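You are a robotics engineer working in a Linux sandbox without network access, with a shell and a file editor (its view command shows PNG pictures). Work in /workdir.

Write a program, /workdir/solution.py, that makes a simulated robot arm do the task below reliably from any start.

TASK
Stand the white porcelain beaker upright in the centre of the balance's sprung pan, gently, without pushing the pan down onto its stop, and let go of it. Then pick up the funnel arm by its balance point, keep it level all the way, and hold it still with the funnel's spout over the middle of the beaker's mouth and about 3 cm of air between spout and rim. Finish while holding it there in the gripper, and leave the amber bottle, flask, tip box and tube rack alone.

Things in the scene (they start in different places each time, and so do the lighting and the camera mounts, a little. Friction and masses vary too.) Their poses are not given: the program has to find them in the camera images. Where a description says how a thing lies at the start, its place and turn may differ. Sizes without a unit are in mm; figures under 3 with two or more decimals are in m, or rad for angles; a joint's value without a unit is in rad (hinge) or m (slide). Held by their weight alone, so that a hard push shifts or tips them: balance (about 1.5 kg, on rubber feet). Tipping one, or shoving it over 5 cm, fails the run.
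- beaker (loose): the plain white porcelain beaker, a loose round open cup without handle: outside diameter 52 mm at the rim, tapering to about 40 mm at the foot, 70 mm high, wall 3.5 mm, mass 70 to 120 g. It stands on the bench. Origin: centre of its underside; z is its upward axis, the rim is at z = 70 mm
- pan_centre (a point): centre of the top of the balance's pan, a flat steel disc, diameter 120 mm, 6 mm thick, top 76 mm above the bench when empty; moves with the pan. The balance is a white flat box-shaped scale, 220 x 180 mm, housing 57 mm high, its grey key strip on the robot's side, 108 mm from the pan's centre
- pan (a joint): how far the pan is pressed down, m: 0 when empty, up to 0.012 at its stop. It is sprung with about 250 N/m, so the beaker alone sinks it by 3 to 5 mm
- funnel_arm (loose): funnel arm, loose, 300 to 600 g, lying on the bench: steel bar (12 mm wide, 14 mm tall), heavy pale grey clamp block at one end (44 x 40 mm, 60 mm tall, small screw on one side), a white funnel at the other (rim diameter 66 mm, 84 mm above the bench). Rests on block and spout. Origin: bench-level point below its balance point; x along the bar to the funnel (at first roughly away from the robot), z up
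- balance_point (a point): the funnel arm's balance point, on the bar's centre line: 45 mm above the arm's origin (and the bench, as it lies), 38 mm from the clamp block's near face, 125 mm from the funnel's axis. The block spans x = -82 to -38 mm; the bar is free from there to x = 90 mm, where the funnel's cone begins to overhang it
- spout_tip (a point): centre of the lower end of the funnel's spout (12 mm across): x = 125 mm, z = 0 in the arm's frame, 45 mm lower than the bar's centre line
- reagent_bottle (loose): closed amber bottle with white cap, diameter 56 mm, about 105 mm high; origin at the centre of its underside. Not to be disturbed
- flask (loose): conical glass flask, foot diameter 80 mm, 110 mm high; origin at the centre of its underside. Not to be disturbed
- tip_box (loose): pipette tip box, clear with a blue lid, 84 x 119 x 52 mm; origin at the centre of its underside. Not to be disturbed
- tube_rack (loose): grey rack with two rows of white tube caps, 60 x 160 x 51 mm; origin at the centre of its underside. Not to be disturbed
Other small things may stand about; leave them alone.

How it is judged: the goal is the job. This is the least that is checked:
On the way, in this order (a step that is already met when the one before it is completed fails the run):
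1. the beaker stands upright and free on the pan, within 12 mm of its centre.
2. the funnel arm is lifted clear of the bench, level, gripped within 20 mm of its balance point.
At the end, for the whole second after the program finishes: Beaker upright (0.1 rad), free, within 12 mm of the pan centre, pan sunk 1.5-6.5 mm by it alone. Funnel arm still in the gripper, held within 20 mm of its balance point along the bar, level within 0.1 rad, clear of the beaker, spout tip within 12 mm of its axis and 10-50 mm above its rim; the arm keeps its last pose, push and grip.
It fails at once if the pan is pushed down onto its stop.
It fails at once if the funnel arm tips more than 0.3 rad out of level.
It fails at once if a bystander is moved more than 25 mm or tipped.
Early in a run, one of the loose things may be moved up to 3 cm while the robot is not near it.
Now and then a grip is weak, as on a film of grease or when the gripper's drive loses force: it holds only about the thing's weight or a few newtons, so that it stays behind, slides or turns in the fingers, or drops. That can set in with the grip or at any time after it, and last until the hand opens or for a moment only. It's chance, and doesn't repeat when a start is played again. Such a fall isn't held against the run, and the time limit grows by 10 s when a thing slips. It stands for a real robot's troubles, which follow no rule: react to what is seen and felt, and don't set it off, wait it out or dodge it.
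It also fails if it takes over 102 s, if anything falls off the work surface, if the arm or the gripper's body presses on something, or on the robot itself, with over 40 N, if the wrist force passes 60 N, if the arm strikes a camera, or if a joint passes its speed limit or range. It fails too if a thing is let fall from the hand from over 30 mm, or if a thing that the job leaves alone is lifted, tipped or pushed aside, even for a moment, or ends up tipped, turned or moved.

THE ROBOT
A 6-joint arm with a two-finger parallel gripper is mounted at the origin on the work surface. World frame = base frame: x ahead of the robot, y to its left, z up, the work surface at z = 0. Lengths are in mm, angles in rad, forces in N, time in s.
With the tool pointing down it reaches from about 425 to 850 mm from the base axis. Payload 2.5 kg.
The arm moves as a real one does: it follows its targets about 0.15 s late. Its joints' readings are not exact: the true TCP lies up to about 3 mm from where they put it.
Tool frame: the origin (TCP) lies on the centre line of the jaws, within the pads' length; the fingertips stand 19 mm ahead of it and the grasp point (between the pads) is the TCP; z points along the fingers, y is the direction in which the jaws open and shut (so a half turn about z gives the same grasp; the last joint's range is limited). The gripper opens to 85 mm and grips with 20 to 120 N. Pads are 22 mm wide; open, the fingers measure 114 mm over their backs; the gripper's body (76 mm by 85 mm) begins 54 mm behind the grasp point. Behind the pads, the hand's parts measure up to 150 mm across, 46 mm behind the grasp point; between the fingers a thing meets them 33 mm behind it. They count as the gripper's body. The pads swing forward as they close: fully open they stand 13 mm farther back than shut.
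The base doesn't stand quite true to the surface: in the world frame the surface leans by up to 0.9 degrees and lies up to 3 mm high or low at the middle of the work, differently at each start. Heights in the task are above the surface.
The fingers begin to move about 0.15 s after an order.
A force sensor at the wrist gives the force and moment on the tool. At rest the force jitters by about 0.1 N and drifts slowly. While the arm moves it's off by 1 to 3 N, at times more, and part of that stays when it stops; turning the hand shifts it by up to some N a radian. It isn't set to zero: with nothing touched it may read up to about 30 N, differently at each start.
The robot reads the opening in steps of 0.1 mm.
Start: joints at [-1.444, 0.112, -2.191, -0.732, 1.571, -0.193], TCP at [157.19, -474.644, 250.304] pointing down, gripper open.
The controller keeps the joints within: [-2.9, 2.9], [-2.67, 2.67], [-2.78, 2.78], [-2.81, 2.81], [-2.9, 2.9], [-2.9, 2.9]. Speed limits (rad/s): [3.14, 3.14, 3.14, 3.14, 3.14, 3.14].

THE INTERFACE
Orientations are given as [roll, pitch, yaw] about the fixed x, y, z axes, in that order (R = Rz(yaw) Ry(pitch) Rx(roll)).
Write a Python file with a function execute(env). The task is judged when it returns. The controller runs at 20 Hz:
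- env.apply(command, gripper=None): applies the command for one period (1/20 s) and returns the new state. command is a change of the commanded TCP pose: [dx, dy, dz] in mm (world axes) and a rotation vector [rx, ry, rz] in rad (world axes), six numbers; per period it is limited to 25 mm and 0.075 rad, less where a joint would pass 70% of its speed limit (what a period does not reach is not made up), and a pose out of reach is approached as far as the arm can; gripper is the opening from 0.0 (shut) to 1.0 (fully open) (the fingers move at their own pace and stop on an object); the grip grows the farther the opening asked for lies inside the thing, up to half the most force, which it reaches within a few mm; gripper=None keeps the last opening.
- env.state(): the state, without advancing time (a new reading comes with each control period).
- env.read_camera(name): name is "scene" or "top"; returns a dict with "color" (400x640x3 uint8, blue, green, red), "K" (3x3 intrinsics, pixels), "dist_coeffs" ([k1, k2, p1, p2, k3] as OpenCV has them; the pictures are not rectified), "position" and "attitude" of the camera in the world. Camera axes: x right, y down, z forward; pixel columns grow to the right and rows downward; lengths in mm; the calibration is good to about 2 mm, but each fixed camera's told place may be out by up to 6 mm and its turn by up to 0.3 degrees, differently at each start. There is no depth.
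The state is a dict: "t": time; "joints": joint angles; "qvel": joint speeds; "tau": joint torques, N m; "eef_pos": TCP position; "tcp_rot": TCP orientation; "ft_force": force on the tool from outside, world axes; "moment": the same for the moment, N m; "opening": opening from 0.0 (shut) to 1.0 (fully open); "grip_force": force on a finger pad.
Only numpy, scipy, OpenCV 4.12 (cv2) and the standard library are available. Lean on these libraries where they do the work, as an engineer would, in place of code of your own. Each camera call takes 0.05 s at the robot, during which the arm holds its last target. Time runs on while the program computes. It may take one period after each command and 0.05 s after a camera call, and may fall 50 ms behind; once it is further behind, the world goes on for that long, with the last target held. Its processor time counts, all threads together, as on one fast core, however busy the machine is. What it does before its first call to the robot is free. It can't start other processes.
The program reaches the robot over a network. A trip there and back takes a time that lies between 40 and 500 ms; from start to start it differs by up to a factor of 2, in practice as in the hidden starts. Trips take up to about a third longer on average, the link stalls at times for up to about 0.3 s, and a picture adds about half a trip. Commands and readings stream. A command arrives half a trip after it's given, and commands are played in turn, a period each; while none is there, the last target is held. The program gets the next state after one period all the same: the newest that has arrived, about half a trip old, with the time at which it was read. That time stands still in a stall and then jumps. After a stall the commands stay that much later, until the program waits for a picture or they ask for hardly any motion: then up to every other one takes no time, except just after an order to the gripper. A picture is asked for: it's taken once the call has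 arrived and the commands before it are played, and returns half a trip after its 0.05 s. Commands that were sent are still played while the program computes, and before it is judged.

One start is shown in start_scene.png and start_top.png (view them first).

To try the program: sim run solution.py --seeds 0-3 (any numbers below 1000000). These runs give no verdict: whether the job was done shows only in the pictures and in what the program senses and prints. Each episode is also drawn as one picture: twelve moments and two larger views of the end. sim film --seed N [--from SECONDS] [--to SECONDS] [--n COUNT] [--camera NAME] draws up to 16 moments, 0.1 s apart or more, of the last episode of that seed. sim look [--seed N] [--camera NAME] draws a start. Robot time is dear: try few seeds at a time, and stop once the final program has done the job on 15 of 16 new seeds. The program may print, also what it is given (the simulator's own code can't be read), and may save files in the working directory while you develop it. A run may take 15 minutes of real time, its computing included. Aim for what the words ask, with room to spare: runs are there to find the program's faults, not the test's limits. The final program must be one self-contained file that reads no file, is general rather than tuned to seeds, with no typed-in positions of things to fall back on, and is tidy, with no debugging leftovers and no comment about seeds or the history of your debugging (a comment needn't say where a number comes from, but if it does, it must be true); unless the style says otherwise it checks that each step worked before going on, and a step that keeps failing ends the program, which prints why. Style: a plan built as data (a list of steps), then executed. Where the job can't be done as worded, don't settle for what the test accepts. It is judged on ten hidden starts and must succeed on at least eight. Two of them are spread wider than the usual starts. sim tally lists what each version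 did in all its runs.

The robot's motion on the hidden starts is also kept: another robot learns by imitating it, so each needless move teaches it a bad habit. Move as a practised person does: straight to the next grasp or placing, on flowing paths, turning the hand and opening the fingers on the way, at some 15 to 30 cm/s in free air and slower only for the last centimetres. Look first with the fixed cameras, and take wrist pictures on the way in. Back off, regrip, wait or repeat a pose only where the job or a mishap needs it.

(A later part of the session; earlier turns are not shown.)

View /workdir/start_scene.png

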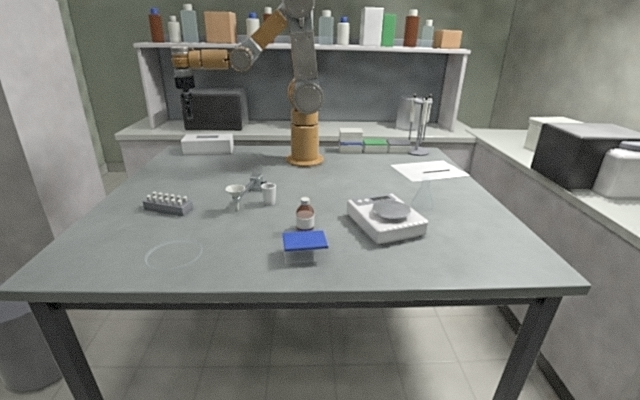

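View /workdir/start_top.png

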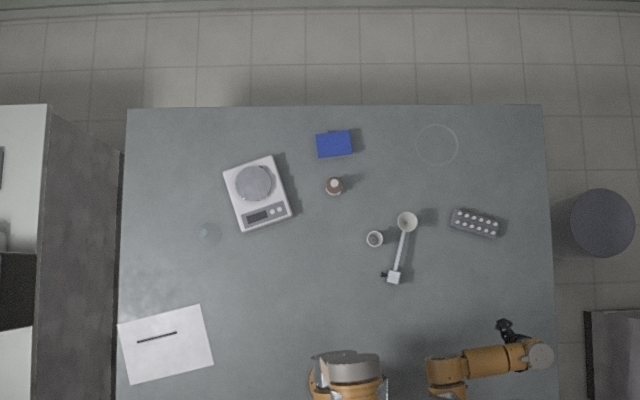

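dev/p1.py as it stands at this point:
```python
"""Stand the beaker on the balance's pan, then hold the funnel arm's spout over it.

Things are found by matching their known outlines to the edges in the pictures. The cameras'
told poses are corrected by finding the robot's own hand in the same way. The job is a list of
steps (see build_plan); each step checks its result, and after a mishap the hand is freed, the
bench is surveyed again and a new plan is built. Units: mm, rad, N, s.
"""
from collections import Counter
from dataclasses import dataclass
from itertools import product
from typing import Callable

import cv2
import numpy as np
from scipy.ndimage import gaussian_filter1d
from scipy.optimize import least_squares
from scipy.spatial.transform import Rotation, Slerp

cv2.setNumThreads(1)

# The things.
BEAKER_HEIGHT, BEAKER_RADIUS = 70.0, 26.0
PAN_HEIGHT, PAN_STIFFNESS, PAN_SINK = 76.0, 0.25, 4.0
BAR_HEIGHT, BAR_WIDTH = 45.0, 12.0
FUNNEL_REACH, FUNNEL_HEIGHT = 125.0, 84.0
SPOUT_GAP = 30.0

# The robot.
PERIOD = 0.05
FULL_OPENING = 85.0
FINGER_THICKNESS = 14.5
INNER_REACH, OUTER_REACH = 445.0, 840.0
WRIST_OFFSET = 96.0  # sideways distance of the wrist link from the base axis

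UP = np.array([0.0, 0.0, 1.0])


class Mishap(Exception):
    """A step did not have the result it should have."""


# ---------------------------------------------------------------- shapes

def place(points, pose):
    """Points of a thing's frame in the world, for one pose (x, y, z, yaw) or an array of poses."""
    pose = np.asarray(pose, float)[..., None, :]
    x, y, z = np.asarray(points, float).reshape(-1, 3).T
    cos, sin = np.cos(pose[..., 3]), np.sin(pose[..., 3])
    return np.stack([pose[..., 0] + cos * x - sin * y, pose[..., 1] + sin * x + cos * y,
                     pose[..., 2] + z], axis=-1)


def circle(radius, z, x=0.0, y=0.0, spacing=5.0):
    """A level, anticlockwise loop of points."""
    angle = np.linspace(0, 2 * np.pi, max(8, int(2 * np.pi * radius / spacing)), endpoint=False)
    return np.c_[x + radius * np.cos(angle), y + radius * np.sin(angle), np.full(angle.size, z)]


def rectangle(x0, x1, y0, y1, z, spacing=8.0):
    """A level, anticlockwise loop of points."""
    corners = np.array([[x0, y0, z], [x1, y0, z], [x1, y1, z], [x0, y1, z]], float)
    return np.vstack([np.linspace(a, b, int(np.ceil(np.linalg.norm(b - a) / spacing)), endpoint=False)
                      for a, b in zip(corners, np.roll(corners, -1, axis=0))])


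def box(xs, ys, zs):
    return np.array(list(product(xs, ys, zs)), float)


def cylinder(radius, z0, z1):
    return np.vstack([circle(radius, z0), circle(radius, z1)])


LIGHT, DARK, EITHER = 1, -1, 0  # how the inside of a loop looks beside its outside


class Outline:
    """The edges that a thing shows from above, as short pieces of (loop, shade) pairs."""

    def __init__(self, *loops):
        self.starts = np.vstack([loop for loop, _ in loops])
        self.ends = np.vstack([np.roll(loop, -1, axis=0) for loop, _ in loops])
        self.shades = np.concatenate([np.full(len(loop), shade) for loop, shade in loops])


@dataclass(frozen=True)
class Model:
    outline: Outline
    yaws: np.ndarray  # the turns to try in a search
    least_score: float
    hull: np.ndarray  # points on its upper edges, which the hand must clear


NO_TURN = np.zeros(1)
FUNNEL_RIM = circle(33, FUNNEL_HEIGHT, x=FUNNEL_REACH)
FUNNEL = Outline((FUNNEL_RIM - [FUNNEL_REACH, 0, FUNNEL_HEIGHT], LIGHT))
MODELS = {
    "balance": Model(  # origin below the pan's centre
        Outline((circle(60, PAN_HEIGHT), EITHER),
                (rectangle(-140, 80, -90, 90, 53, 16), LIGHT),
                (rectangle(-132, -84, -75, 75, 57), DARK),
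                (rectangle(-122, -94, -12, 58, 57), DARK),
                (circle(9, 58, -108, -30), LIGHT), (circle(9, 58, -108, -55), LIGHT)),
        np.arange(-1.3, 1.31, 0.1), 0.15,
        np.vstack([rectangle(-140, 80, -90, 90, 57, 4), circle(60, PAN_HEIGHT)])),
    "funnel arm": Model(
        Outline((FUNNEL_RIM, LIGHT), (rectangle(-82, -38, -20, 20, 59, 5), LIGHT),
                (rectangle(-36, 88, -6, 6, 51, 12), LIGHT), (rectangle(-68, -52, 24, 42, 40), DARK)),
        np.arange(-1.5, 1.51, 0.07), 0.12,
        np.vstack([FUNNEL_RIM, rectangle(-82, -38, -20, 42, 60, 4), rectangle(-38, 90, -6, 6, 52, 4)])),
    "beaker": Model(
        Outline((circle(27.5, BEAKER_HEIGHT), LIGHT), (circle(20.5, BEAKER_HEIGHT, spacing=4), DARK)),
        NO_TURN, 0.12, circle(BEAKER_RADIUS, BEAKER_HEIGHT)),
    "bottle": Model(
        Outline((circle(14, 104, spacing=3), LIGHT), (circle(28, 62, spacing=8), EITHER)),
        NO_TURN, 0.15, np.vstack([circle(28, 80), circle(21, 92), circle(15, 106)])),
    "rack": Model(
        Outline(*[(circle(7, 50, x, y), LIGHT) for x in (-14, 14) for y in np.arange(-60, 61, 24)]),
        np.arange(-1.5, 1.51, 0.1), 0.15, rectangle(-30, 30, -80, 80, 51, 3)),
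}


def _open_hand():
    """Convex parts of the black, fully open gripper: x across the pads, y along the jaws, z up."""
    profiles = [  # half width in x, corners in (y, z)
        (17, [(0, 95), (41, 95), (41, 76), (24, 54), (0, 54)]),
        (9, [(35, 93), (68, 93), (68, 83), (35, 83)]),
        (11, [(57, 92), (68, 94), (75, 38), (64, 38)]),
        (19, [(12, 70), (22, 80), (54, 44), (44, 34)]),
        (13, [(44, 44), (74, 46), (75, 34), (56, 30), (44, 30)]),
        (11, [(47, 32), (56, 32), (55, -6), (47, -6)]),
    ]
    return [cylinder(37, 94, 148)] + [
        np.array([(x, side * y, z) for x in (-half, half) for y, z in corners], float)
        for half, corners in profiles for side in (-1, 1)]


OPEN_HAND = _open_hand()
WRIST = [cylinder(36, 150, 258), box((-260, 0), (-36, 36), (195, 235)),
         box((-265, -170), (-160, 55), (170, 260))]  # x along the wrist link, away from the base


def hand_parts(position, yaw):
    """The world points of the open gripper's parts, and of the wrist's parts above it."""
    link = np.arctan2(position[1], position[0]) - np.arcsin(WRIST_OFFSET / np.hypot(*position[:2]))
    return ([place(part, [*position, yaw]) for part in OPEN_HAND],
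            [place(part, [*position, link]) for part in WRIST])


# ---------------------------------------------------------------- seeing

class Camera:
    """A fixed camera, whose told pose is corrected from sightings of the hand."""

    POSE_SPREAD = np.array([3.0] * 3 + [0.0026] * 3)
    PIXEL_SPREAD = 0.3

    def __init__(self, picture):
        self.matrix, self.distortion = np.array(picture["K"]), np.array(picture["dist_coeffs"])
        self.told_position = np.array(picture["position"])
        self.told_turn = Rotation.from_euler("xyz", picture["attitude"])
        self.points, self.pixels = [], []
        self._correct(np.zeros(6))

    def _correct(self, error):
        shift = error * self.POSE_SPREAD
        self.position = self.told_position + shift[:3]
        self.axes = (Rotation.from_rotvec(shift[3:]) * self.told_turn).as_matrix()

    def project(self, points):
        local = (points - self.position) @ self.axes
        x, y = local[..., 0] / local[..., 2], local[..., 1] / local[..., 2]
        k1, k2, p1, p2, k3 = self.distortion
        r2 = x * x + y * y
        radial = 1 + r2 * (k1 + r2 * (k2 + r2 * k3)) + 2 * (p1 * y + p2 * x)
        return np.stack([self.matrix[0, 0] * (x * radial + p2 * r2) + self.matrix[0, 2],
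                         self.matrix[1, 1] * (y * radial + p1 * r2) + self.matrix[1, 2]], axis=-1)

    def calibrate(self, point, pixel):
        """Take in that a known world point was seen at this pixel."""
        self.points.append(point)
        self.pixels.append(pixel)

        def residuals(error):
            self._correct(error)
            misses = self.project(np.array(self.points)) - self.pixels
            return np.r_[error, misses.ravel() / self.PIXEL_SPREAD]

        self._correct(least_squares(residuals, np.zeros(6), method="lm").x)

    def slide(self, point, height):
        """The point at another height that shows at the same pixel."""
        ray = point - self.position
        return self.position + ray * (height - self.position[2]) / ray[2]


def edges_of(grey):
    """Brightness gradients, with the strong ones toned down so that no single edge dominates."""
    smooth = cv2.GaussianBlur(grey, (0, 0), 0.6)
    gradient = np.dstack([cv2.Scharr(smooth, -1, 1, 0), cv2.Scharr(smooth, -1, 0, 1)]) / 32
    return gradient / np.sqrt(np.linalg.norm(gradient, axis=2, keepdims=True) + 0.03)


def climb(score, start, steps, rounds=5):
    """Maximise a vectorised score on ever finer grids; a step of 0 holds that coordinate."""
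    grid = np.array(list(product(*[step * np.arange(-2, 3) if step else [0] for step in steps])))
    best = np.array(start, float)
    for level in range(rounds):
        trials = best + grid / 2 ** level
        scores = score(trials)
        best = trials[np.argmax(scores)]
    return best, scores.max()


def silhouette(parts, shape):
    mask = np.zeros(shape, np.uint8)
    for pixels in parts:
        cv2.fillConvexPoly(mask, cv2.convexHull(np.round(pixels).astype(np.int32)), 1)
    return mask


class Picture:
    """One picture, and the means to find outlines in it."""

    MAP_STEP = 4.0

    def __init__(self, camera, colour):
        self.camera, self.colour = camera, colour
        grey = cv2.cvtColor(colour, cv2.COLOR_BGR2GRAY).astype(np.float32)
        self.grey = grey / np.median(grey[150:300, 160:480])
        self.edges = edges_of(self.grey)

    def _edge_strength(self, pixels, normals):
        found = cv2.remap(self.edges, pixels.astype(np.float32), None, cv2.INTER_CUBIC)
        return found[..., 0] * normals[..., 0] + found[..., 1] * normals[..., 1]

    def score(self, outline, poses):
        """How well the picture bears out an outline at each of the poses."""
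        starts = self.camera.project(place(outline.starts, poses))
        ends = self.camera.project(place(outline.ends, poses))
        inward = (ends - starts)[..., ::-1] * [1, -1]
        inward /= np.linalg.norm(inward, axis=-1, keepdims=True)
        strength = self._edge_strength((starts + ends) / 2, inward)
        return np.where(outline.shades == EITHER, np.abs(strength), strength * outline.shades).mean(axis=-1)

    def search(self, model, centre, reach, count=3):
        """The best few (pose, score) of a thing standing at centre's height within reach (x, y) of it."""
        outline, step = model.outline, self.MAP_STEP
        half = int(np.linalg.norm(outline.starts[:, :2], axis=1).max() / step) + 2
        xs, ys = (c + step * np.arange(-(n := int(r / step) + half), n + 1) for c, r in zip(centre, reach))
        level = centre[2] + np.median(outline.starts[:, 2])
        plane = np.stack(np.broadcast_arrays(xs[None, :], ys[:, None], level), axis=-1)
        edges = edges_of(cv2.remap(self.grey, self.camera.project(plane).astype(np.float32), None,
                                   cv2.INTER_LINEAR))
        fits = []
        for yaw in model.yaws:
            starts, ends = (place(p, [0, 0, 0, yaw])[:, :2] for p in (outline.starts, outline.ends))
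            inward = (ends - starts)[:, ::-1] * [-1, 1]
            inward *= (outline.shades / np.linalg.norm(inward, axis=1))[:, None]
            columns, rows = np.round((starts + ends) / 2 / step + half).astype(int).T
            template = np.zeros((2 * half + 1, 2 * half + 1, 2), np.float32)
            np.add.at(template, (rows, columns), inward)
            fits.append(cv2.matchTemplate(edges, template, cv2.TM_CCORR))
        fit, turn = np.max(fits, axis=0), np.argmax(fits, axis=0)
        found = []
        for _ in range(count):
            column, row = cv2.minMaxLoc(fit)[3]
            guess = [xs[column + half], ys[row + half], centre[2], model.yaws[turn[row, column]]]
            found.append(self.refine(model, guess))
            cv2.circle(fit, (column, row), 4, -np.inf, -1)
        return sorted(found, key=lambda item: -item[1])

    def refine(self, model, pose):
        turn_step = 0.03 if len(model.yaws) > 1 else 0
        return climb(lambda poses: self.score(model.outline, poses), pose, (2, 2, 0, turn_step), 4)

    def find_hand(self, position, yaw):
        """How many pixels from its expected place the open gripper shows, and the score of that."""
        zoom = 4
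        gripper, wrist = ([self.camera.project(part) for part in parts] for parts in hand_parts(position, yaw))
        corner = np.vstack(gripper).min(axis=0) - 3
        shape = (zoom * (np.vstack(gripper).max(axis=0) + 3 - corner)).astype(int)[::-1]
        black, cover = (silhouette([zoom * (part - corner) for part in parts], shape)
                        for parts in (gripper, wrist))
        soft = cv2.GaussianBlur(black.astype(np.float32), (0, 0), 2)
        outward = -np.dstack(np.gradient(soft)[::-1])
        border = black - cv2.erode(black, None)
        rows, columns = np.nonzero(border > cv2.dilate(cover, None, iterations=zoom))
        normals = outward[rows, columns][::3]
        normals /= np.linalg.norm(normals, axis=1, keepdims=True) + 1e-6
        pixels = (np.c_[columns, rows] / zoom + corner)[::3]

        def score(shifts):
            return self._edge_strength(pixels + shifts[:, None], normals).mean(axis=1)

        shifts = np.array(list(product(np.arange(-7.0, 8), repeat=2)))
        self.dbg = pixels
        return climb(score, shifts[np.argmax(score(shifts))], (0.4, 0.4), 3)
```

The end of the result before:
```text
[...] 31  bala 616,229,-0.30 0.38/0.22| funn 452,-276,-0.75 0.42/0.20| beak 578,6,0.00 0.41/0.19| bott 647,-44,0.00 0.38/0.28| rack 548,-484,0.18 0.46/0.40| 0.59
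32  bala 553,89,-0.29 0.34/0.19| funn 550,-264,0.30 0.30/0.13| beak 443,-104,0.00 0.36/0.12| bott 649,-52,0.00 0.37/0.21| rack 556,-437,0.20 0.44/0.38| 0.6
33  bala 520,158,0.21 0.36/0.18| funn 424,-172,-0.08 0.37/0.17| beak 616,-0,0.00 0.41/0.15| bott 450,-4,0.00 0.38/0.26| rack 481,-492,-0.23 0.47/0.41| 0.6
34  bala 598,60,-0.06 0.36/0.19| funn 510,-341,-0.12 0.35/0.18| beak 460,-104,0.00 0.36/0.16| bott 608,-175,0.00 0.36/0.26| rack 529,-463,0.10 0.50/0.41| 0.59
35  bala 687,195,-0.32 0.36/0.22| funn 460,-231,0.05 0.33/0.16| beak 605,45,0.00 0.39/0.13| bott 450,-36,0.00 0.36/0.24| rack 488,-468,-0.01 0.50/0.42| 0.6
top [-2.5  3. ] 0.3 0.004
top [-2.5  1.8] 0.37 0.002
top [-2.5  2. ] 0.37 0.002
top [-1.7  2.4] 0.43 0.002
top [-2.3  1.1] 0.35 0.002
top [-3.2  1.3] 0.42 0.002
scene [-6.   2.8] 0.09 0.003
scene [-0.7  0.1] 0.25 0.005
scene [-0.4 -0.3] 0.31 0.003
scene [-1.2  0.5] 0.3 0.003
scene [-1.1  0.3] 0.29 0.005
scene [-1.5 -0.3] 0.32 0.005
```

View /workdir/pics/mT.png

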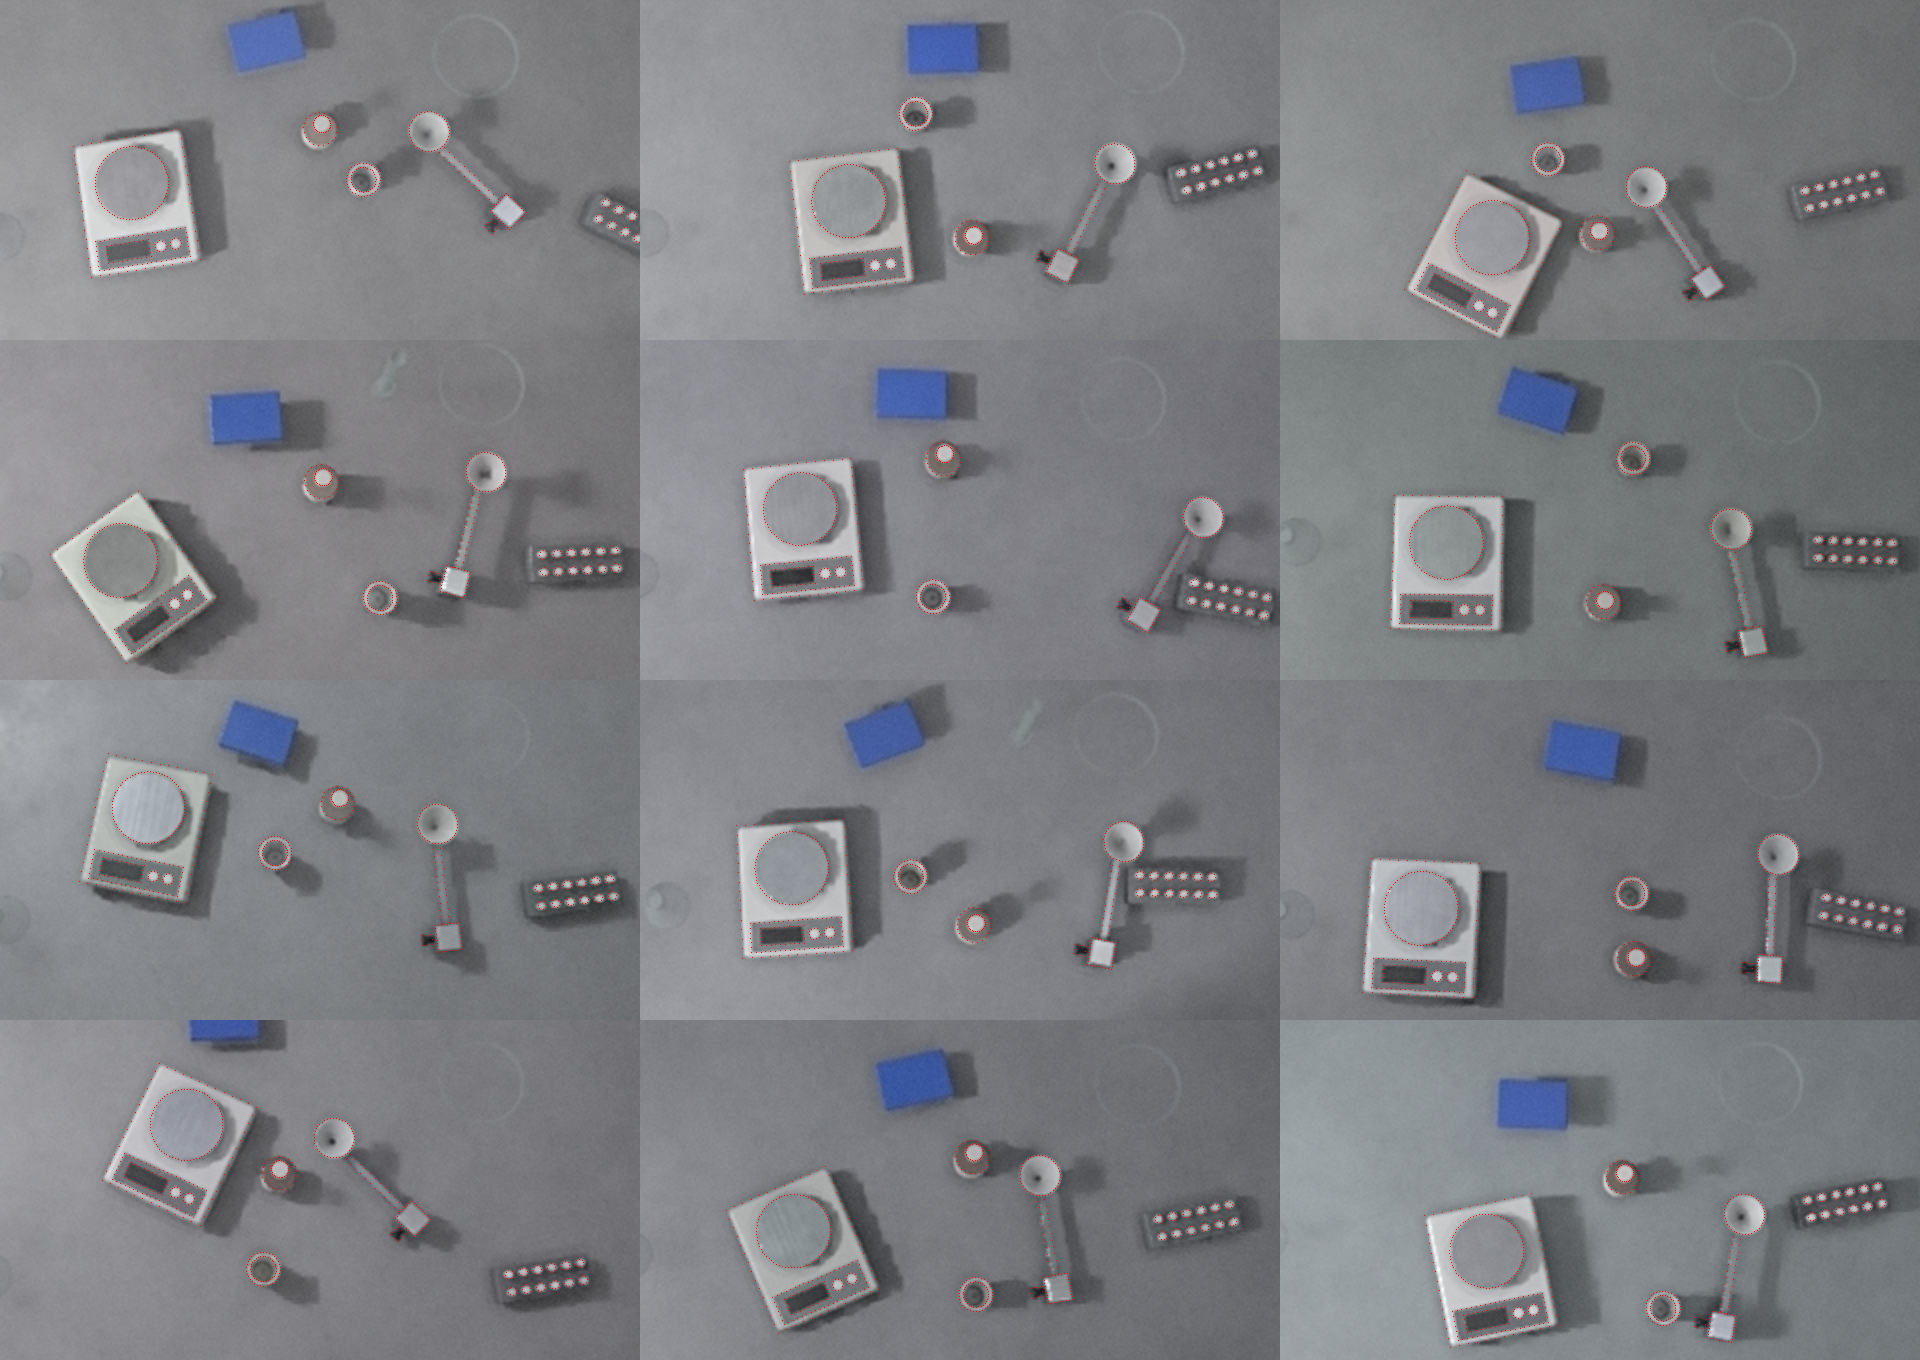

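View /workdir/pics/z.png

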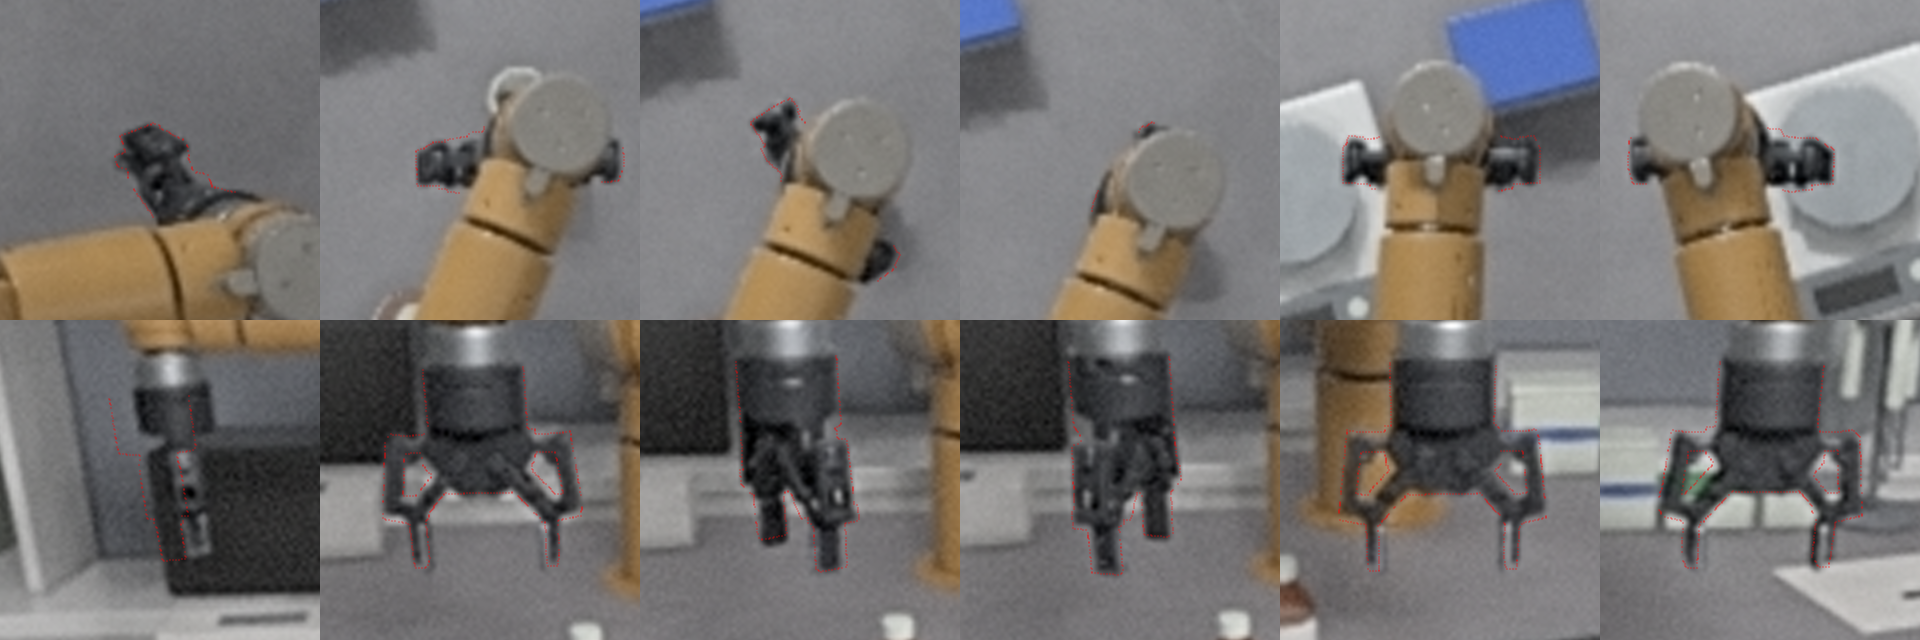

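```bash
cd /workdir; cat > dev/t2.py <<'E'
import sys,pickle,time; sys.path.insert(0,'dev')
import p1
from p1 import *
np.set_printoptions(precision=2,suppress=True,linewidth=200)
log,shots=pickle.load(open('data/p0.pkl','rb'))
V=[(Picture(Camera(s[n]),s[n]['color']),s['state']) for n in('top','scene') for s in shots[1:6]]
def build(v):
    w=v[:6]; r,dy1,dy2,dz1,dz2,dz3,dz4,dy3,dy4,dy5=v[6:]
    pr=[(w[0], [(0, 95), (41+dy5, 95), (41+dy5, 76), (24, 54+dz1), (0, 54+dz1)]),
        (w[1], [(35, 93+dz2), (68+dy1, 93+dz2), (68+dy1, 83+dz2), (35, 83+dz2)]),
        (w[2], [(57+dy3, 92+dz2), (68+dy1, 94+dz2), (75+dy2, 38+dz3), (64+dy3, 38+dz3)]),
        (w[3], [(12, 70), (22, 80), (54, 44+dz3), (44, 34+dz3)]),
        (w[4], [(44, 44+dz3), (74+dy2, 46+dz3), (75+dy2, 34+dz3), (56, 30+dz3), (44, 30+dz3)]),
        (w[5], [(47, 32), (56+dy4, 32), (55+dy4, -6+dz4), (47, -6+dz4)])]
    p1.OPEN_HAND=[cylinder(r, 94, 148)] + [np.array([(x, side * y, z) for x in (-half, half) for y, z in corners], float) for half, corners in pr for side in (-1, 1)]
def ev(v):
    build(v); return [p.find_hand(s['eef_pos'],s['tcp_rot'][2]) for p,s in V]
v=np.array([17,9,11,19,13,11,37,0,0,0,0,0,0,0,0,0.]); f=lambda v:np.mean([x[1] for x in ev(v)]); b=f(v); print(b)
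for it in range(5):
    for i in range(len(v)):
        for d in(-2,2,-1,1):
            u=v.copy();u[i]+=d;s=f(u)
            if s>b+5e-4: b,v=s,u
print(v,b)
for x in ev(v): print(x)
for r in (32,33,34,35,36):
  for z in (250,256,262):
    o=Outline((circle(r,z),EITHER)); out=[];sc=[]
    for s in shots[1:6]:
        p=Picture(Camera(s['top']),s['top']['color']); q=np.r_[s['state']['eef_pos'],0]
        c=q[:3]+[0,0,z]; 
        b,ss=climb(lambda P:p.score(o,P),q+[-4,6,0,0],(2,2,0,0)); out.append(p.camera.project(b[:3]+[0,0,z])-p.camera.project(c)); sc.append(ss)
    print(r,z,np.mean(sc).round(3),*out)
E
OMP_NUM_THREADS=1 python3 dev/t2.py
```

```text
0.34032157
[14.  9. 11. 14.  8.  8. 37. -2. -1.  3.  0.  0.  1.  0.  0. -3.] 0.3996975
(array([-2.8,  2.1]), np.float32(0.44252053))
(array([-3. ,  2.5]), np.float32(0.41604814))
(array([-1.6,  2. ]), np.float32(0.46911308))
(array([-2.7,  1.7]), np.float32(0.43363413))
(array([-3.2,  1.6]), np.float32(0.5376884))
(array([-0.6,  0.7]), np.float32(0.29195076))
(array([-0.5,  0.6]), np.float32(0.3665183))
(array([-1. ,  1.1]), np.float32(0.3522114))
(array([-1. ,  0.7]), np.float32(0.32184416))
(array([-1.3,  0.4]), np.float32(0.36544624))
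32 250 0.214 [-2.2  3.3] [-4.89  1.02] [-1.76  1.15] [-3.54  1.47] [-4.03  1.14]
32 256 0.212 [-3.    2.11] [-3.86  1.44] [-2.09  1.5 ] [-3.54  1.99] [-3.71  1.67]
32 262 0.212 [-3.44  2.52] [-4.21  1.75] [-2.43  1.81] [-3.55  2.47] [-3.58  2.15]
33 250 0.21 [-2.76  1.7 ] [-3.37  1.14] [-1.9   1.15] [-3.2   1.46] [-4.22  1.43]
33 256 0.208 [-3.3   1.97] [-3.71  1.49] [-2.24  1.56] [-3.16  1.93] [-3.95  1.86]
33 262 0.206 [-3.64  2.42] [-4.45  1.85] [-2.58  1.96] [-3.16  2.46] [-3.68  2.35]
34 250 0.194 [-3.07  1.23] [-3.75  1.29] [-2.19  0.14] [-2.82  1.59] [-2.96  1.31]
34 256 0.191 [-3.42  1.53] [-4.15  1.64] [-2.13  1.85] [-2.82  2.07] [-2.73  1.74]
34 262 0.189 [-3.71  1.93] [-4.5  1.9] [-3.17  0.75] [-2.78  2.59] [-2.36  2.22]
35 250 0.186 [-2.85  0.78] [-3.52  1.09] [-3.46  3.47] [-5.13  2.62] [-2.91  2.02]
35 256 0.184 [-3.34  0.99] [-3.86  1.39] [-2.78  0.3 ] [-5.15  3.05] [-2.49  2.46]
35 262 0.182 [-3.69  1.3 ] [-4.26  1.7 ] [-3.17  0.7 ] [-5.16  3.53] [-2.21  2.94]
36 250 0.183 [-4.4   2.08] [-3.63 -0.27] [-4.76  4.12] [-5.18  2.62] [-3.35  2.42]
36 256 0.175 [-3.22  0.41] [-4.02  0.08] [-2.7  -0.09] [-5.2   3.01] [-3.13  2.85]
36 262 0.174 [-3.46  0.8 ] [-4.43  0.24] [-3.05  0.21] [-5.21  3.68] [-2.8   3.44]
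```

```bash
cd /workdir; python3 - <<'E'
s=open('dev/p1.py').read()
a=s.index('    profiles = ['); b=s.index('    return [cylinder(37')
s=s[:a]+'''    profiles = [  # half width in x, corners in (y, z)
        (14, [(0, 95), (39, 95), (39, 76), (24, 56), (0, 56)]),
        (9, [(35, 93), (66, 93), (66, 83), (35, 83)]),
        (11, [(57, 92), (66, 94), (74, 38), (64, 38)]),
        (15, [(12, 70), (22, 80), (54, 44), (44, 34)]),
        (9, [(44, 44), (73, 46), (74, 34), (56, 30), (44, 30)]),
        (9, [(47, 32), (56, 32), (55, -6), (47, -6)]),
    ]
'''+s[b:]
s=s.replace('''WRIST = [cyl''','''WRIST_CAP = circle(32.5, 256)
WRIST = [cyl''')
s=s.replace('''        self.dbg = pixels
''','')
s=s.replace('''        def score(shifts):
            return self._edge_strength(pixels + shifts[:, None], normals).mean(axis=1)
''','''        cap = self.camera.project(position + WRIST_CAP)
        across = np.gradient(cap, axis=0)[:, ::-1] * [1, -1]
        across /= np.linalg.norm(across, axis=1, keepdims=True)
        cap_weight = self.camera.axes[2, 2] ** 2  # the cap only shows from above

        def score(shifts):
            total = self._edge_strength(pixels + shifts[:, None], normals).sum(axis=1)
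            total += cap_weight * np.abs(self._edge_strength(cap + shifts[:, None], across)).sum(axis=1)
            return total / (len(pixels) + cap_weight * len(cap))
''')
s+='''
    def find_tip_box(self):
        """Points round the tip box's blue lid."""
        blue, green, red = cv2.split(self.colour.astype(np.float32))
        xs, ys = (c + 3.0 * np.arange(-int(r / 3), int(r / 3)) for c, r in zip(WORK_CENTRE, WORK_REACH + 150))
        plane = np.stack(np.broadcast_arrays(xs[None, :], ys[:, None], TIP_BOX_HEIGHT), axis=-1)
        lid = cv2.remap(blue / (green + red + 30), self.camera.project(plane).astype(np.float32), None,
                        cv2.INTER_LINEAR) > 0.65
        contours, _ = cv2.findContours(lid.astype(np.uint8), cv2.RETR_EXTERNAL, cv2.CHAIN_APPROX_NONE)
        if not contours:
            return np.empty((0, 3))
        columns, rows = max(contours, key=cv2.contourArea)[:, 0].T
        return plane[rows, columns]


class Bench:
    """What is known of the things on the bench: a pose (x, y, z, yaw) for each."""

    def __init__(self):
        self.cameras, self.pictures = {}, {}
        self.poses, self.seen_in, self.levels = {}, {}, {}

    def take(self, name, shot):
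        if name not in self.cameras:
            self.cameras[name] = Camera(shot)
        self.pictures[name] = Picture(self.cameras[name], shot["color"])

    def calibrate(self, position, yaw):
        """Correct each camera by where it sees the open hand."""
        knuckles = position + 70 * UP
        for picture in self.pictures.values():
            shift, score = picture.find_hand(position, yaw)
            if score > 0.17:
                picture.camera.calibrate(knuckles, picture.camera.project(knuckles) + shift)

    def level(self, xy):
        """The bench's height at a place: a plane through the measured heights, as flat as they allow."""
        def terms(where):
            return np.r_[2.5, 0.008 * (np.asarray(where[:2]) - WORK_CENTRE[:2])]

        rows = np.array([terms(point) for point in self.levels.values()]).reshape(-1, 3)
        heights = np.array([point[2] for point in self.levels.values()])
        return terms(xy) @ np.linalg.solve(rows.T @ rows + 1.5 ** 2 * np.eye(3), rows.T @ heights)

    def find(self, name, centre=WORK_CENTRE, reach=WORK_REACH, picture=None):
        """Look for a thing in the top picture, and note its pose if it shows clearly."""
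        model, picture = MODELS[name], picture or self.pictures["top"]
        pose, score = picture.search(model, centre, reach)[0]
        print("   find", name, pose.round(2), round(score, 2))  #DBG
        if score < model.least_score:
            return False
        self.poses[name], self.seen_in[name] = pose, picture
        return True

    def track(self, name):
        """Find a thing near its last place. If it is hidden now, measure its last picture anew."""
        if name not in self.poses:
            return False
        centre = np.r_[self.poses[name][:2], self.level(self.poses[name])]
        if self.find(name, centre, (50, 50)):
            return True
        self.find(name, centre, (20, 20), self.seen_in[name])
        return False

    def triangulate(self, outline, point, yaw, reach):
        """Where on the top camera's ray through a point the scene camera sees an outline, and the score."""
        top, scene = self.cameras["top"], self.pictures["scene"]

        def score(trials):
            poses = np.c_[top.slide(point, trials[:, :1]), np.full(len(trials), yaw)]
            poses[:, 1] += trials[:, 1]
            return scene.score(outline, poses)

        trials = np.array(list(product(point[2] + np.arange(-reach, reach + 0.1, 0.5), np.arange(-5.0, 6))))
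        scores = score(trials)
        print("   tri", (trials[np.argmax(scores)] - [point[2], 0]).round(1), scores.max().round(2))  #DBG
        return top.slide(point, trials[np.argmax(scores), 0]), scores.max()

    def measure_levels(self):
        """Measure the bench's height under the balance and the funnel with both cameras."""
        balance, arm = self.poses["balance"], self.poses["funnel arm"]
        targets = [("balance", MODELS["balance"].outline, balance[:3], balance[3], 0),
                   ("funnel", FUNNEL, place([FUNNEL_REACH, 0, FUNNEL_HEIGHT], arm)[0], 0, FUNNEL_HEIGHT)]
        for name, outline, point, yaw, height in targets:
            found, score = self.triangulate(outline, point, yaw, 10)
            if score > 0.12:
                self.levels[name] = found - height * UP

    def obstacles(self, but):
        hulls = [place(MODELS[name].hull, pose) for name, pose in self.poses.items() if name != but]
        return np.vstack(hulls + [self.pictures["top"].find_tip_box()])

    def pan(self):
        return self.poses["balance"][:3] + PAN_HEIGHT * UP

    def find_beaker_on_pan(self):
        return self.find("beaker", self.pan() - PAN_SINK * UP, (50, 50))

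    def beaker_off_centre(self):
        return np.linalg.norm(self.poses["beaker"][:2] - self.pan()[:2])

    def hidden_share(self, points, position, yaw):
        """The share of the points that the hand would hide from the top camera."""
        top = self.cameras["top"]
        parts = [top.project(part) for parts in hand_parts(position, yaw) for part in parts]
        cover = cv2.dilate(silhouette(parts, self.pictures["top"].grey.shape), None, iterations=3)
        return cv2.remap(cover, top.project(points[None]).astype(np.float32), None, cv2.INTER_NEAREST).mean()


# ---------------------------------------------------------------- moving

def pointing_down(yaw):
    return Rotation.from_euler("xyz", [np.pi, 0, yaw])


def at_height(point, z):
    return np.array([point[0], point[1], z])


def curve(*controls):
    """A Bezier curve, bowed outward where it would come too close to the robot's base."""
    t = np.linspace(0, 1, 120)
    points = BPoly(np.array(controls)[:, None], [0, 1])(t)
    radius = np.linalg.norm(points[:, :2], axis=1)
    steps = np.linalg.norm(np.diff(points[:, :2], axis=0), axis=1)
    done = np.r_[0, np.cumsum(steps)] / max(steps.sum(), 1e-6)
    bow = 4 * done * (1 - done)
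    lack = min(INNER_REACH, radius[0], radius[-1]) - radius
    points[:, :2] *= (1 + bow * max(0, np.max(lack / np.maximum(bow, 0.1))) / radius)[:, None]
    return points


class Robot:
    """The arm and gripper. position and turn are the commanded pose."""

    def __init__(self, env):
        self.env = env
        self.state = env.state()
        self.watch = None  # called after every period; raises a Mishap if the load is lost
        self.resync()

    def resync(self):
        """Take the pose read at rest as the commanded one."""
        self.position = np.array(self.state["eef_pos"])
        self.turn = Rotation.from_euler("xyz", self.state["tcp_rot"])

    @property
    def yaw(self):
        return self.turn.as_euler("xyz")[2]

    @property
    def width(self):
        return self.state["opening"] * FULL_OPENING

    def step(self, position=None, turn=None, width=None):
        position = self.position if position is None else position
        turn = self.turn if turn is None else turn
        command = np.r_[position - self.position, (turn * self.turn.inv()).as_rotvec()]
        self.position, self.turn = position, turn
        self.state = self.env.apply(command, None if width is None else width / FULL_OPENING)
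        if self.watch:
            self.watch()

    def wait_for(self, condition, timeout):
        for _ in range(int(timeout / PERIOD)):
            if condition():
                return True
            self.step()
        return condition()

    def follow(self, *pieces, yaw=None, width=None, speed=280.0, acceleration=650.0, end_speed=0.0, ease=None):
        """Move smoothly through points and curves, turning the hand while it travels sideways.

        ease is the speed at which the last centimetre is entered.
        """
        points = np.vstack([self.position, *pieces])
        along = np.r_[0, np.cumsum(np.linalg.norm(np.diff(points, axis=0), axis=1))]
        if along[-1] < 0.2:
            return
        s = np.linspace(0, along[-1], max(int(along[-1]), 12))
        ds = s[1]
        path = interp1d(along + 1e-9 * np.arange(len(along)), points, axis=0)(s)
        sideways = np.r_[0, np.cumsum(np.linalg.norm(np.diff(path[:, :2], axis=0), axis=1) + 0.01 * ds)]
        share = (1 - np.cos(np.pi * sideways / sideways[-1])) / 2
        goal = pointing_down(self.yaw if yaw is None else yaw)
        turns = Slerp([0, 1], Rotation.concatenate([self.turn, goal]))
        turn_rate = np.gradient(share, ds) * (goal * self.turn.inv()).magnitude()
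        tangent = gaussian_filter1d(np.gradient(path, ds, axis=0), 4, axis=0)
        bend = np.linalg.norm(np.gradient(tangent, ds, axis=0), axis=1)

        limit = np.minimum(np.sqrt(1.5 * acceleration / (bend + 1e-9)), 1.1 / (turn_rate + 1e-9))
        limit = np.minimum(limit, speed)
        if ease:
            limit[s > s[-1] - 10] = np.minimum(limit[s > s[-1] - 10], ease)
        limit[0], limit[-1] = 0, end_speed
        gain = 2 * acceleration * s
        squared = np.minimum(np.minimum.accumulate(limit ** 2 - gain) + gain,
                             np.minimum.accumulate((limit ** 2 + gain)[::-1])[::-1] - gain)
        velocity = np.sqrt(np.maximum(squared, 0))
        times = np.r_[0, np.cumsum(2 * ds / (velocity[1:] + velocity[:-1]))]
        ticks = np.linspace(0, times[-1], int(np.ceil(times[-1] / PERIOD)) + 1)[1:]
        for position, turn in zip(interp1d(times, path, axis=0)(ticks), turns(np.interp(ticks, times, share))):
            self.step(position, turn, width)
            width = None

    def grip(self):
        """Shut the fingers, and return their distance once they have stopped."""
        self.step(width=0)
        widths = []

        def stopped():
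            widths.append(self.width)
            return self.state["grip_force"] > 30 and np.ptp(widths[-2:]) < 0.3 and len(widths) > 1

        self.wait_for(stopped, 1.2)
        return self.width

    def release(self):
        """Open the fingers, and return as soon as they are clear of what they held."""
        self.watch = None
        held = self.width
        self.step(width=FULL_OPENING)
        self.wait_for(lambda: self.width > min(held + 3, FULL_OPENING - 1), 1.5)

    def lower_onto_pan(self, lowest):
        """Creep down until the pan's spring carries the beaker. Returns the height of first touch."""
        start, forces = self.position[2], []
        while self.position[2] > lowest:
            before = self.state["t"]
            lead = self.state["eef_pos"][2] - self.position[2]
            self.step(self.position - UP * CREEP_SPEED * PERIOD * (lead < 7))
            if self.state["t"] == before or self.state["eef_pos"][2] > start + 1:
                continue
            forces.append(self.state["ft_force"][2])
            if len(forces) < 6:
                continue
            free = np.median(forces[:-3][-12:])
            push = min(forces[-2:]) - free
            if push < 0.3:
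                continue
            touch = self.state["eef_pos"][2] + np.mean(np.array(forces[-2:]) - free) / PAN_STIFFNESS
            self.step(at_height(self.position, touch - PAN_SINK))
            rest = []
            for _ in range(7):
                self.step()
                rest.append(self.state["ft_force"][2] - free)
            print("   touch", round(touch, 1), np.round(rest, 2))  #DBG
            if np.mean(rest[-4:]) > 0.45:
                return self.state["eef_pos"][2] + np.mean(rest[-4:]) / PAN_STIFFNESS
        return None


# ---------------------------------------------------------------- choosing grasps

def hand_clearance(obstacles, position, yaw, width):
    """The least distance from the lowered hand, open by width, to the obstacles' upper edges."""
    x, y, z = np.abs(place(obstacles - position, [0, 0, 0, -yaw])).T
    z = obstacles[:, 2] - position[2]
    back = width / 2 + FINGER_THICKNESS
    blocks = [(11, back, -19), (20, back + 18, 20), (20, 75, 40), (38, 43, 52)]  # half x, half y, underside
    return min(np.linalg.norm(np.maximum([x - dx, y - dy, bottom - z], 0), axis=0).min()
               for dx, dy, bottom in blocks)


def beaker_grasp(bench, present_yaw):
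    """The (position, yaw, width) that keeps the fingers clear of the beaker's neighbours."""
    position = bench.poses["beaker"][:3] + BEAKER_GRIP_HEIGHT * UP
    obstacles = bench.obstacles(but="beaker")
    obstacles = obstacles[np.argsort(np.linalg.norm(obstacles - position, axis=1))[:250]]
    radial = np.arctan2(position[1], position[0])

    def merit(option):
        yaw, width = option
        clear = hand_clearance(obstacles, position, yaw, width)
        return min(clear, 18) + 0.4 * width - 2 * abs(yaw - radial) - 1.5 * abs(yaw - present_yaw)

    yaw, width = max(product(radial + np.arange(-1.6, 1.61, 0.1), (FULL_OPENING, 76, 68)), key=merit)
    print("   beaker grasp", position.round(1), round(yaw, 2), width, hand_clearance(obstacles, position, yaw, width))  #DBG
    return position, yaw, width


def bar_grasp(bench):
    """The (position, yaw, width) at the balance point that keeps the fingers clear of the neighbours."""
    pose, obstacles = bench.poses["funnel arm"], bench.obstacles(but="funnel arm")
    position = pose[:3] + BAR_GRIP_HEIGHT * UP

    def merit(width):
        return min(hand_clearance(obstacles, position, pose[3], width), (width - BAR_WIDTH) / 2)

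    width = max(range(20, 42, 2), key=merit)
    print("   bar grasp", position.round(1), width, hand_clearance(obstacles, position, pose[3], width))  #DBG
    return position, pose[3], width


def holding_pose(bench, funnel_in_hand, position, present_yaw):
    """The nearest reachable (position, yaw) with the spout over the beaker and the funnel in view."""
    goal = bench.poses["beaker"][:3] + (BEAKER_HEIGHT + SPOUT_GAP + FUNNEL_HEIGHT) * UP
    rim = goal + FUNNEL.starts

    def pose(yaw):
        return goal - place(funnel_in_hand, [0, 0, 0, yaw])[0], yaw

    def cost(yaw):
        hand = pose(yaw)[0]
        radius = np.hypot(*hand[:2])
        unreachable = max(INNER_REACH + 15 - radius, radius - OUTER_REACH, 0)
        return (np.linalg.norm(hand - position) + 150 * abs(yaw - present_yaw) + 50 * unreachable
                + 1000 * bench.hidden_share(rim, hand, yaw))

    return pose(min(present_yaw + np.arange(-2.0, 2.01, 0.1), key=cost))


# ---------------------------------------------------------------- the steps

class Job:
    """The steps of the job, and what they share."""

    def __init__(self, env):
        self.robot, self.bench = Robot(env), Bench()
        self.funnel_in_hand = None

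    def photograph(self, *names):
        for name in names:
            self.bench.take(name, self.robot.env.read_camera(name))
        self.robot.state = self.robot.env.state()

    def look(self):
        """With the open hand at rest: correct the cameras and bring every thing's pose up to date."""
        robot, bench = self.robot, self.bench
        for _ in range(4):
            robot.step()
        self.photograph("top", "scene")
        robot.resync()
        bench.calibrate(robot.position, robot.yaw)
        return {name for name in ("balance", "funnel arm", "bottle", "rack") if bench.track(name)}

    def viewpoint(self, goal, yaw, points):
        """The last place on the way to goal from which the hand does not hide the points."""
        way = curve(at_height(self.robot.position, goal[2]), goal)[:15:-3]
        return min(way, key=lambda position: self.bench.hidden_share(points, position, yaw))

    def swoop(self, position, yaw, width):
        """Curve over a grasp and come straight down on it."""
        robot = self.robot
        over = at_height(position, robot.position[2])
        robot.follow(curve(robot.position, over, position + 45 * UP), position, yaw=yaw, width=width, ease=70)

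    def hold(self, name, least_width):
        def watch():
            if self.robot.width < least_width:
                raise Mishap(f"the {name} slipped out of the fingers")

        self.robot.watch = watch

    def survey(self):
        self.photograph("top")
        missing = [name for name in MODELS if not self.bench.find(name)]
        for name in ("balance", "beaker", "funnel arm"):
            if name in missing:
                raise Mishap(f"the {name} is not to be seen")

    def approach_beaker(self):
        robot, bench = self.robot, self.bench
        position, yaw, _ = beaker_grasp(bench, 0.0)
        stop = self.viewpoint(at_height(position, 135), yaw, place(circle(32, BEAKER_HEIGHT), bench.poses["beaker"]))
        robot.follow(curve(robot.position, stop), yaw=yaw, width=FULL_OPENING)
        self.look()
        bench.measure_levels()
        bench.track("balance")
        if not bench.track("beaker"):
            raise Mishap("the beaker is no longer to be seen")

    def grip_beaker(self):
        self.swoop(*beaker_grasp(self.bench, self.robot.yaw))
        width = self.robot.grip()
        print("   width", width)  #DBG
        if abs(width - 2 * BEAKER_RADIUS) > 4:
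            raise Mishap(f"the fingers shut to {width:.1f} mm, which is not the beaker's width")
        self.hold("beaker", width - 8)

    def carry_beaker(self):
        robot = self.robot
        start, goal = robot.position, self.bench.pan() + (BEAKER_GRIP_HEIGHT + CREEP_DISTANCE) * UP
        top = goal[2] + 40
        robot.follow(curve(start + 90 * UP, at_height(start, top), at_height(goal, top), goal),
                     end_speed=CREEP_SPEED)

    def set_beaker_down(self):
        robot = self.robot
        expected = self.bench.pan()[2] + BEAKER_GRIP_HEIGHT
        touch = robot.lower_onto_pan(expected - 9)
        print("   touch vs expected", touch and round(touch - expected, 1))  #DBG
        robot.release()

    def approach_arm(self):
        robot, bench = self.robot, self.bench
        arm, pan = bench.poses["funnel arm"], bench.pan()
        points = np.vstack([place(MODELS["funnel arm"].outline.starts, arm), pan + circle(34, BEAKER_HEIGHT)])
        stop = self.viewpoint(at_height(arm, 165), arm[3], points)
        clear = at_height(robot.position, pan[2] + BEAKER_HEIGHT + 8)
        robot.follow(curve(clear, clear + 45 * UP, stop), yaw=arm[3])
        seen = self.look()
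        if not bench.find_beaker_on_pan():
            raise Mishap("the beaker does not stand on the pan")
        print("   off centre", (bench.poses["beaker"][:2] - bench.pan()[:2]).round(1))  #DBG
        if bench.beaker_off_centre() > 8:
            raise Mishap("the beaker stands off the pan's centre")
        if "funnel arm" not in seen:
            raise Mishap("the funnel arm is no longer to be seen")
        bench.measure_levels()
        bench.track("funnel arm")

    def grip_arm(self):
        self.swoop(*bar_grasp(self.bench))
        width = self.robot.grip()
        print("   width", width)  #DBG
        if abs(width - BAR_WIDTH) > 4:
            raise Mishap(f"the fingers shut to {width:.1f} mm, which is not the bar's width")
        self.funnel_in_hand = np.array([FUNNEL_REACH, 0, FUNNEL_HEIGHT - BAR_GRIP_HEIGHT])
        self.hold("funnel arm", BAR_WIDTH / 2)

    def carry_arm(self):
        robot = self.robot
        start = robot.position
        goal, yaw = holding_pose(self.bench, self.funnel_in_hand, start, robot.yaw)
        over = at_height(start, goal[2] + 10)
        robot.follow(curve(start + 90 * UP, over, at_height((start + goal) / 2, goal[2]), goal),
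                     yaw=yaw, speed=230, acceleration=450)

    def centre_spout(self):
        robot, bench = self.robot, self.bench
        for _ in range(4):
            robot.step()
        self.photograph("top", "scene")
        robot.resync()
        expected = place(self.funnel_in_hand, [*robot.position, robot.yaw])[0]
        top = bench.pictures["top"]
        trials = np.r_[expected, 0] + np.array(list(product(np.arange(-16, 17, 2.), np.arange(-16, 17, 2.), [0], [0])))
        pose, score = climb(lambda p: top.score(HELD, p), trials[np.argmax(top.score(HELD, trials))], (1, 1, 0, 0))
        print("   funnel", place(pose[:3] - expected, [0, 0, 0, -robot.yaw]).round(1), score)
        print(bench.triangulate(FUNNEL, pose[:3], 0, 25))


HELD = Outline((FUNNEL.starts, EITHER))

def execute(env):
    job = Job(env)
    for step in (job.survey, job.approach_beaker, job.grip_beaker, job.carry_beaker, job.set_beaker_down,
                 job.approach_arm, job.grip_arm, job.carry_arm, job.centre_spout):
        print(step.__name__, job.robot.state["t"])
        step()
'''
s=s.replace('''UP = np.array([0.0, 0.0, 1.0])
''','''# The way of working.
WORK_CENTRE, WORK_REACH = np.array([580.0, 0.0, 0.0]), np.array([290.0, 660.0])
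BEAKER_GRIP_HEIGHT, BAR_GRIP_HEIGHT = 53.0, 47.0
CREEP_DISTANCE, CREEP_SPEED = 22.0, 18.0

UP = np.array([0.0, 0.0, 1.0])
''').replace('SPOUT_GAP = 30.0','SPOUT_GAP = 30.0\nTIP_BOX_HEIGHT = 52.0').replace('445.0, 840.0','440.0, 840.0')
s=s.replace('from scipy.ndimage','from scipy.interpolate import BPoly, interp1d\nfrom scipy.ndimage')
s=s.replace('NO_TURN, 0.12, circle(BEAKER','NO_TURN, 0.22, circle(BEAKER').replace('0.07), 0.12','0.07), 0.22').replace('(-1.3, 1.31, 0.1), 0.15','(-1.3, 1.31, 0.1), 0.24').replace('NO_TURN, 0.15','NO_TURN, 0.28').replace('(-1.5, 1.51, 0.1), 0.15','(-1.5, 1.51, 0.1), 0.3')
open('dev/work.py','w').write(s)
E
cat > dev/tail.py <<'E'

_execute = execute
def execute(env):
    import pickle, time, traceback
    log=[]
    class W:
        def state(s): return env.state()
        def apply(s,c,g=None):
            r=env.apply(c,g); log.append(('a',np.array(c),g,r)); return r
        def read_camera(s,n):
            r=env.read_camera(n); log.append(('c',n,r,env.state())); return r
    np.set_printoptions(suppress=True,linewidth=200)
    try: _execute(W())
    except Exception: print(traceback.format_exc())
    n=f'/workdir/data/r{time.time_ns()//1000%10**10}.pkl'; print('LOG',n)
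    pickle.dump(log,open(n,'wb'))
E
cat > dev/go.sh <<'E'
cd /workdir; cat dev/work.py dev/tail.py > dev/run.py; sim run dev/run.py --seeds $1 | tee -a dev/runs.txt
E
bash dev/go.sh 1
```

```text
seed 1: ran (7.52 s, 0.97 s of it while the program computed)
  peaks (forces smoothed over 0.04 s; joint_speed as a share of its limit): {'wrist_N': 39.98, 'joint_speed': 0.29}
  printed:
    survey 0.0
       find balance [652.   185.75   0.     0.28] 0.35
       find funnel arm [ 507.25 -354.25    0.     -0.38] 0.35
       find beaker [ 633.75 -170.5     0.      0.  ] 0.41
       find bottle [449.5  -74.75   0.     0.  ] 0.36
       find rack [ 524.75 -517.25    0.     -0.26] 0.49
    approach_beaker 0.1917
       beaker grasp [ 633.8 -170.5   53. ] -0.26 85.0 82.85414666241988
       find balance [659.5  177.     0.     0.28] 0.35
       find funnel arm [ 515.   -363.75    0.     -0.38] 0.34
       find bottle [456.5 -84.    0.    0. ] 0.36
       find rack [ 532.5  -527.5     0.     -0.26] 0.49
       tri [-1.5 -3. ] 0.26
       tri [-3.5 -1. ] 0.39
       find balance [659.75 177.    -1.26   0.28] 0.35
       find beaker [ 642.   -180.     -2.35    0.  ] 0.4
    grip_beaker 3.6833
       beaker grasp [ 642.  -180.    50.7] -0.27 85.0 81.48213007915594
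       width 20.36416861826698
    Traceback (most recent call last):
      File "/workdir/dev/run.py", line 776, in execute
        try: _execute(W())
             ~~~~~~~~^^^^^
      File "/workdir/dev/run.py", line 763, in execute
        step()
        ~~~~^^
      File "/workdir/dev/run.py", line 690, in grip_beaker
        raise Mishap(f"the fingers shut to {width:.1f} mm, which is not the beaker's width")
    program.Mishap: the fingers shut to 20.4 mm, which is not the beaker's width
    
    LOG /workdir/data/r145207508.pkl
seed 1 drawn, picture: /workdir/pics/film_14_1.png
1 run
```

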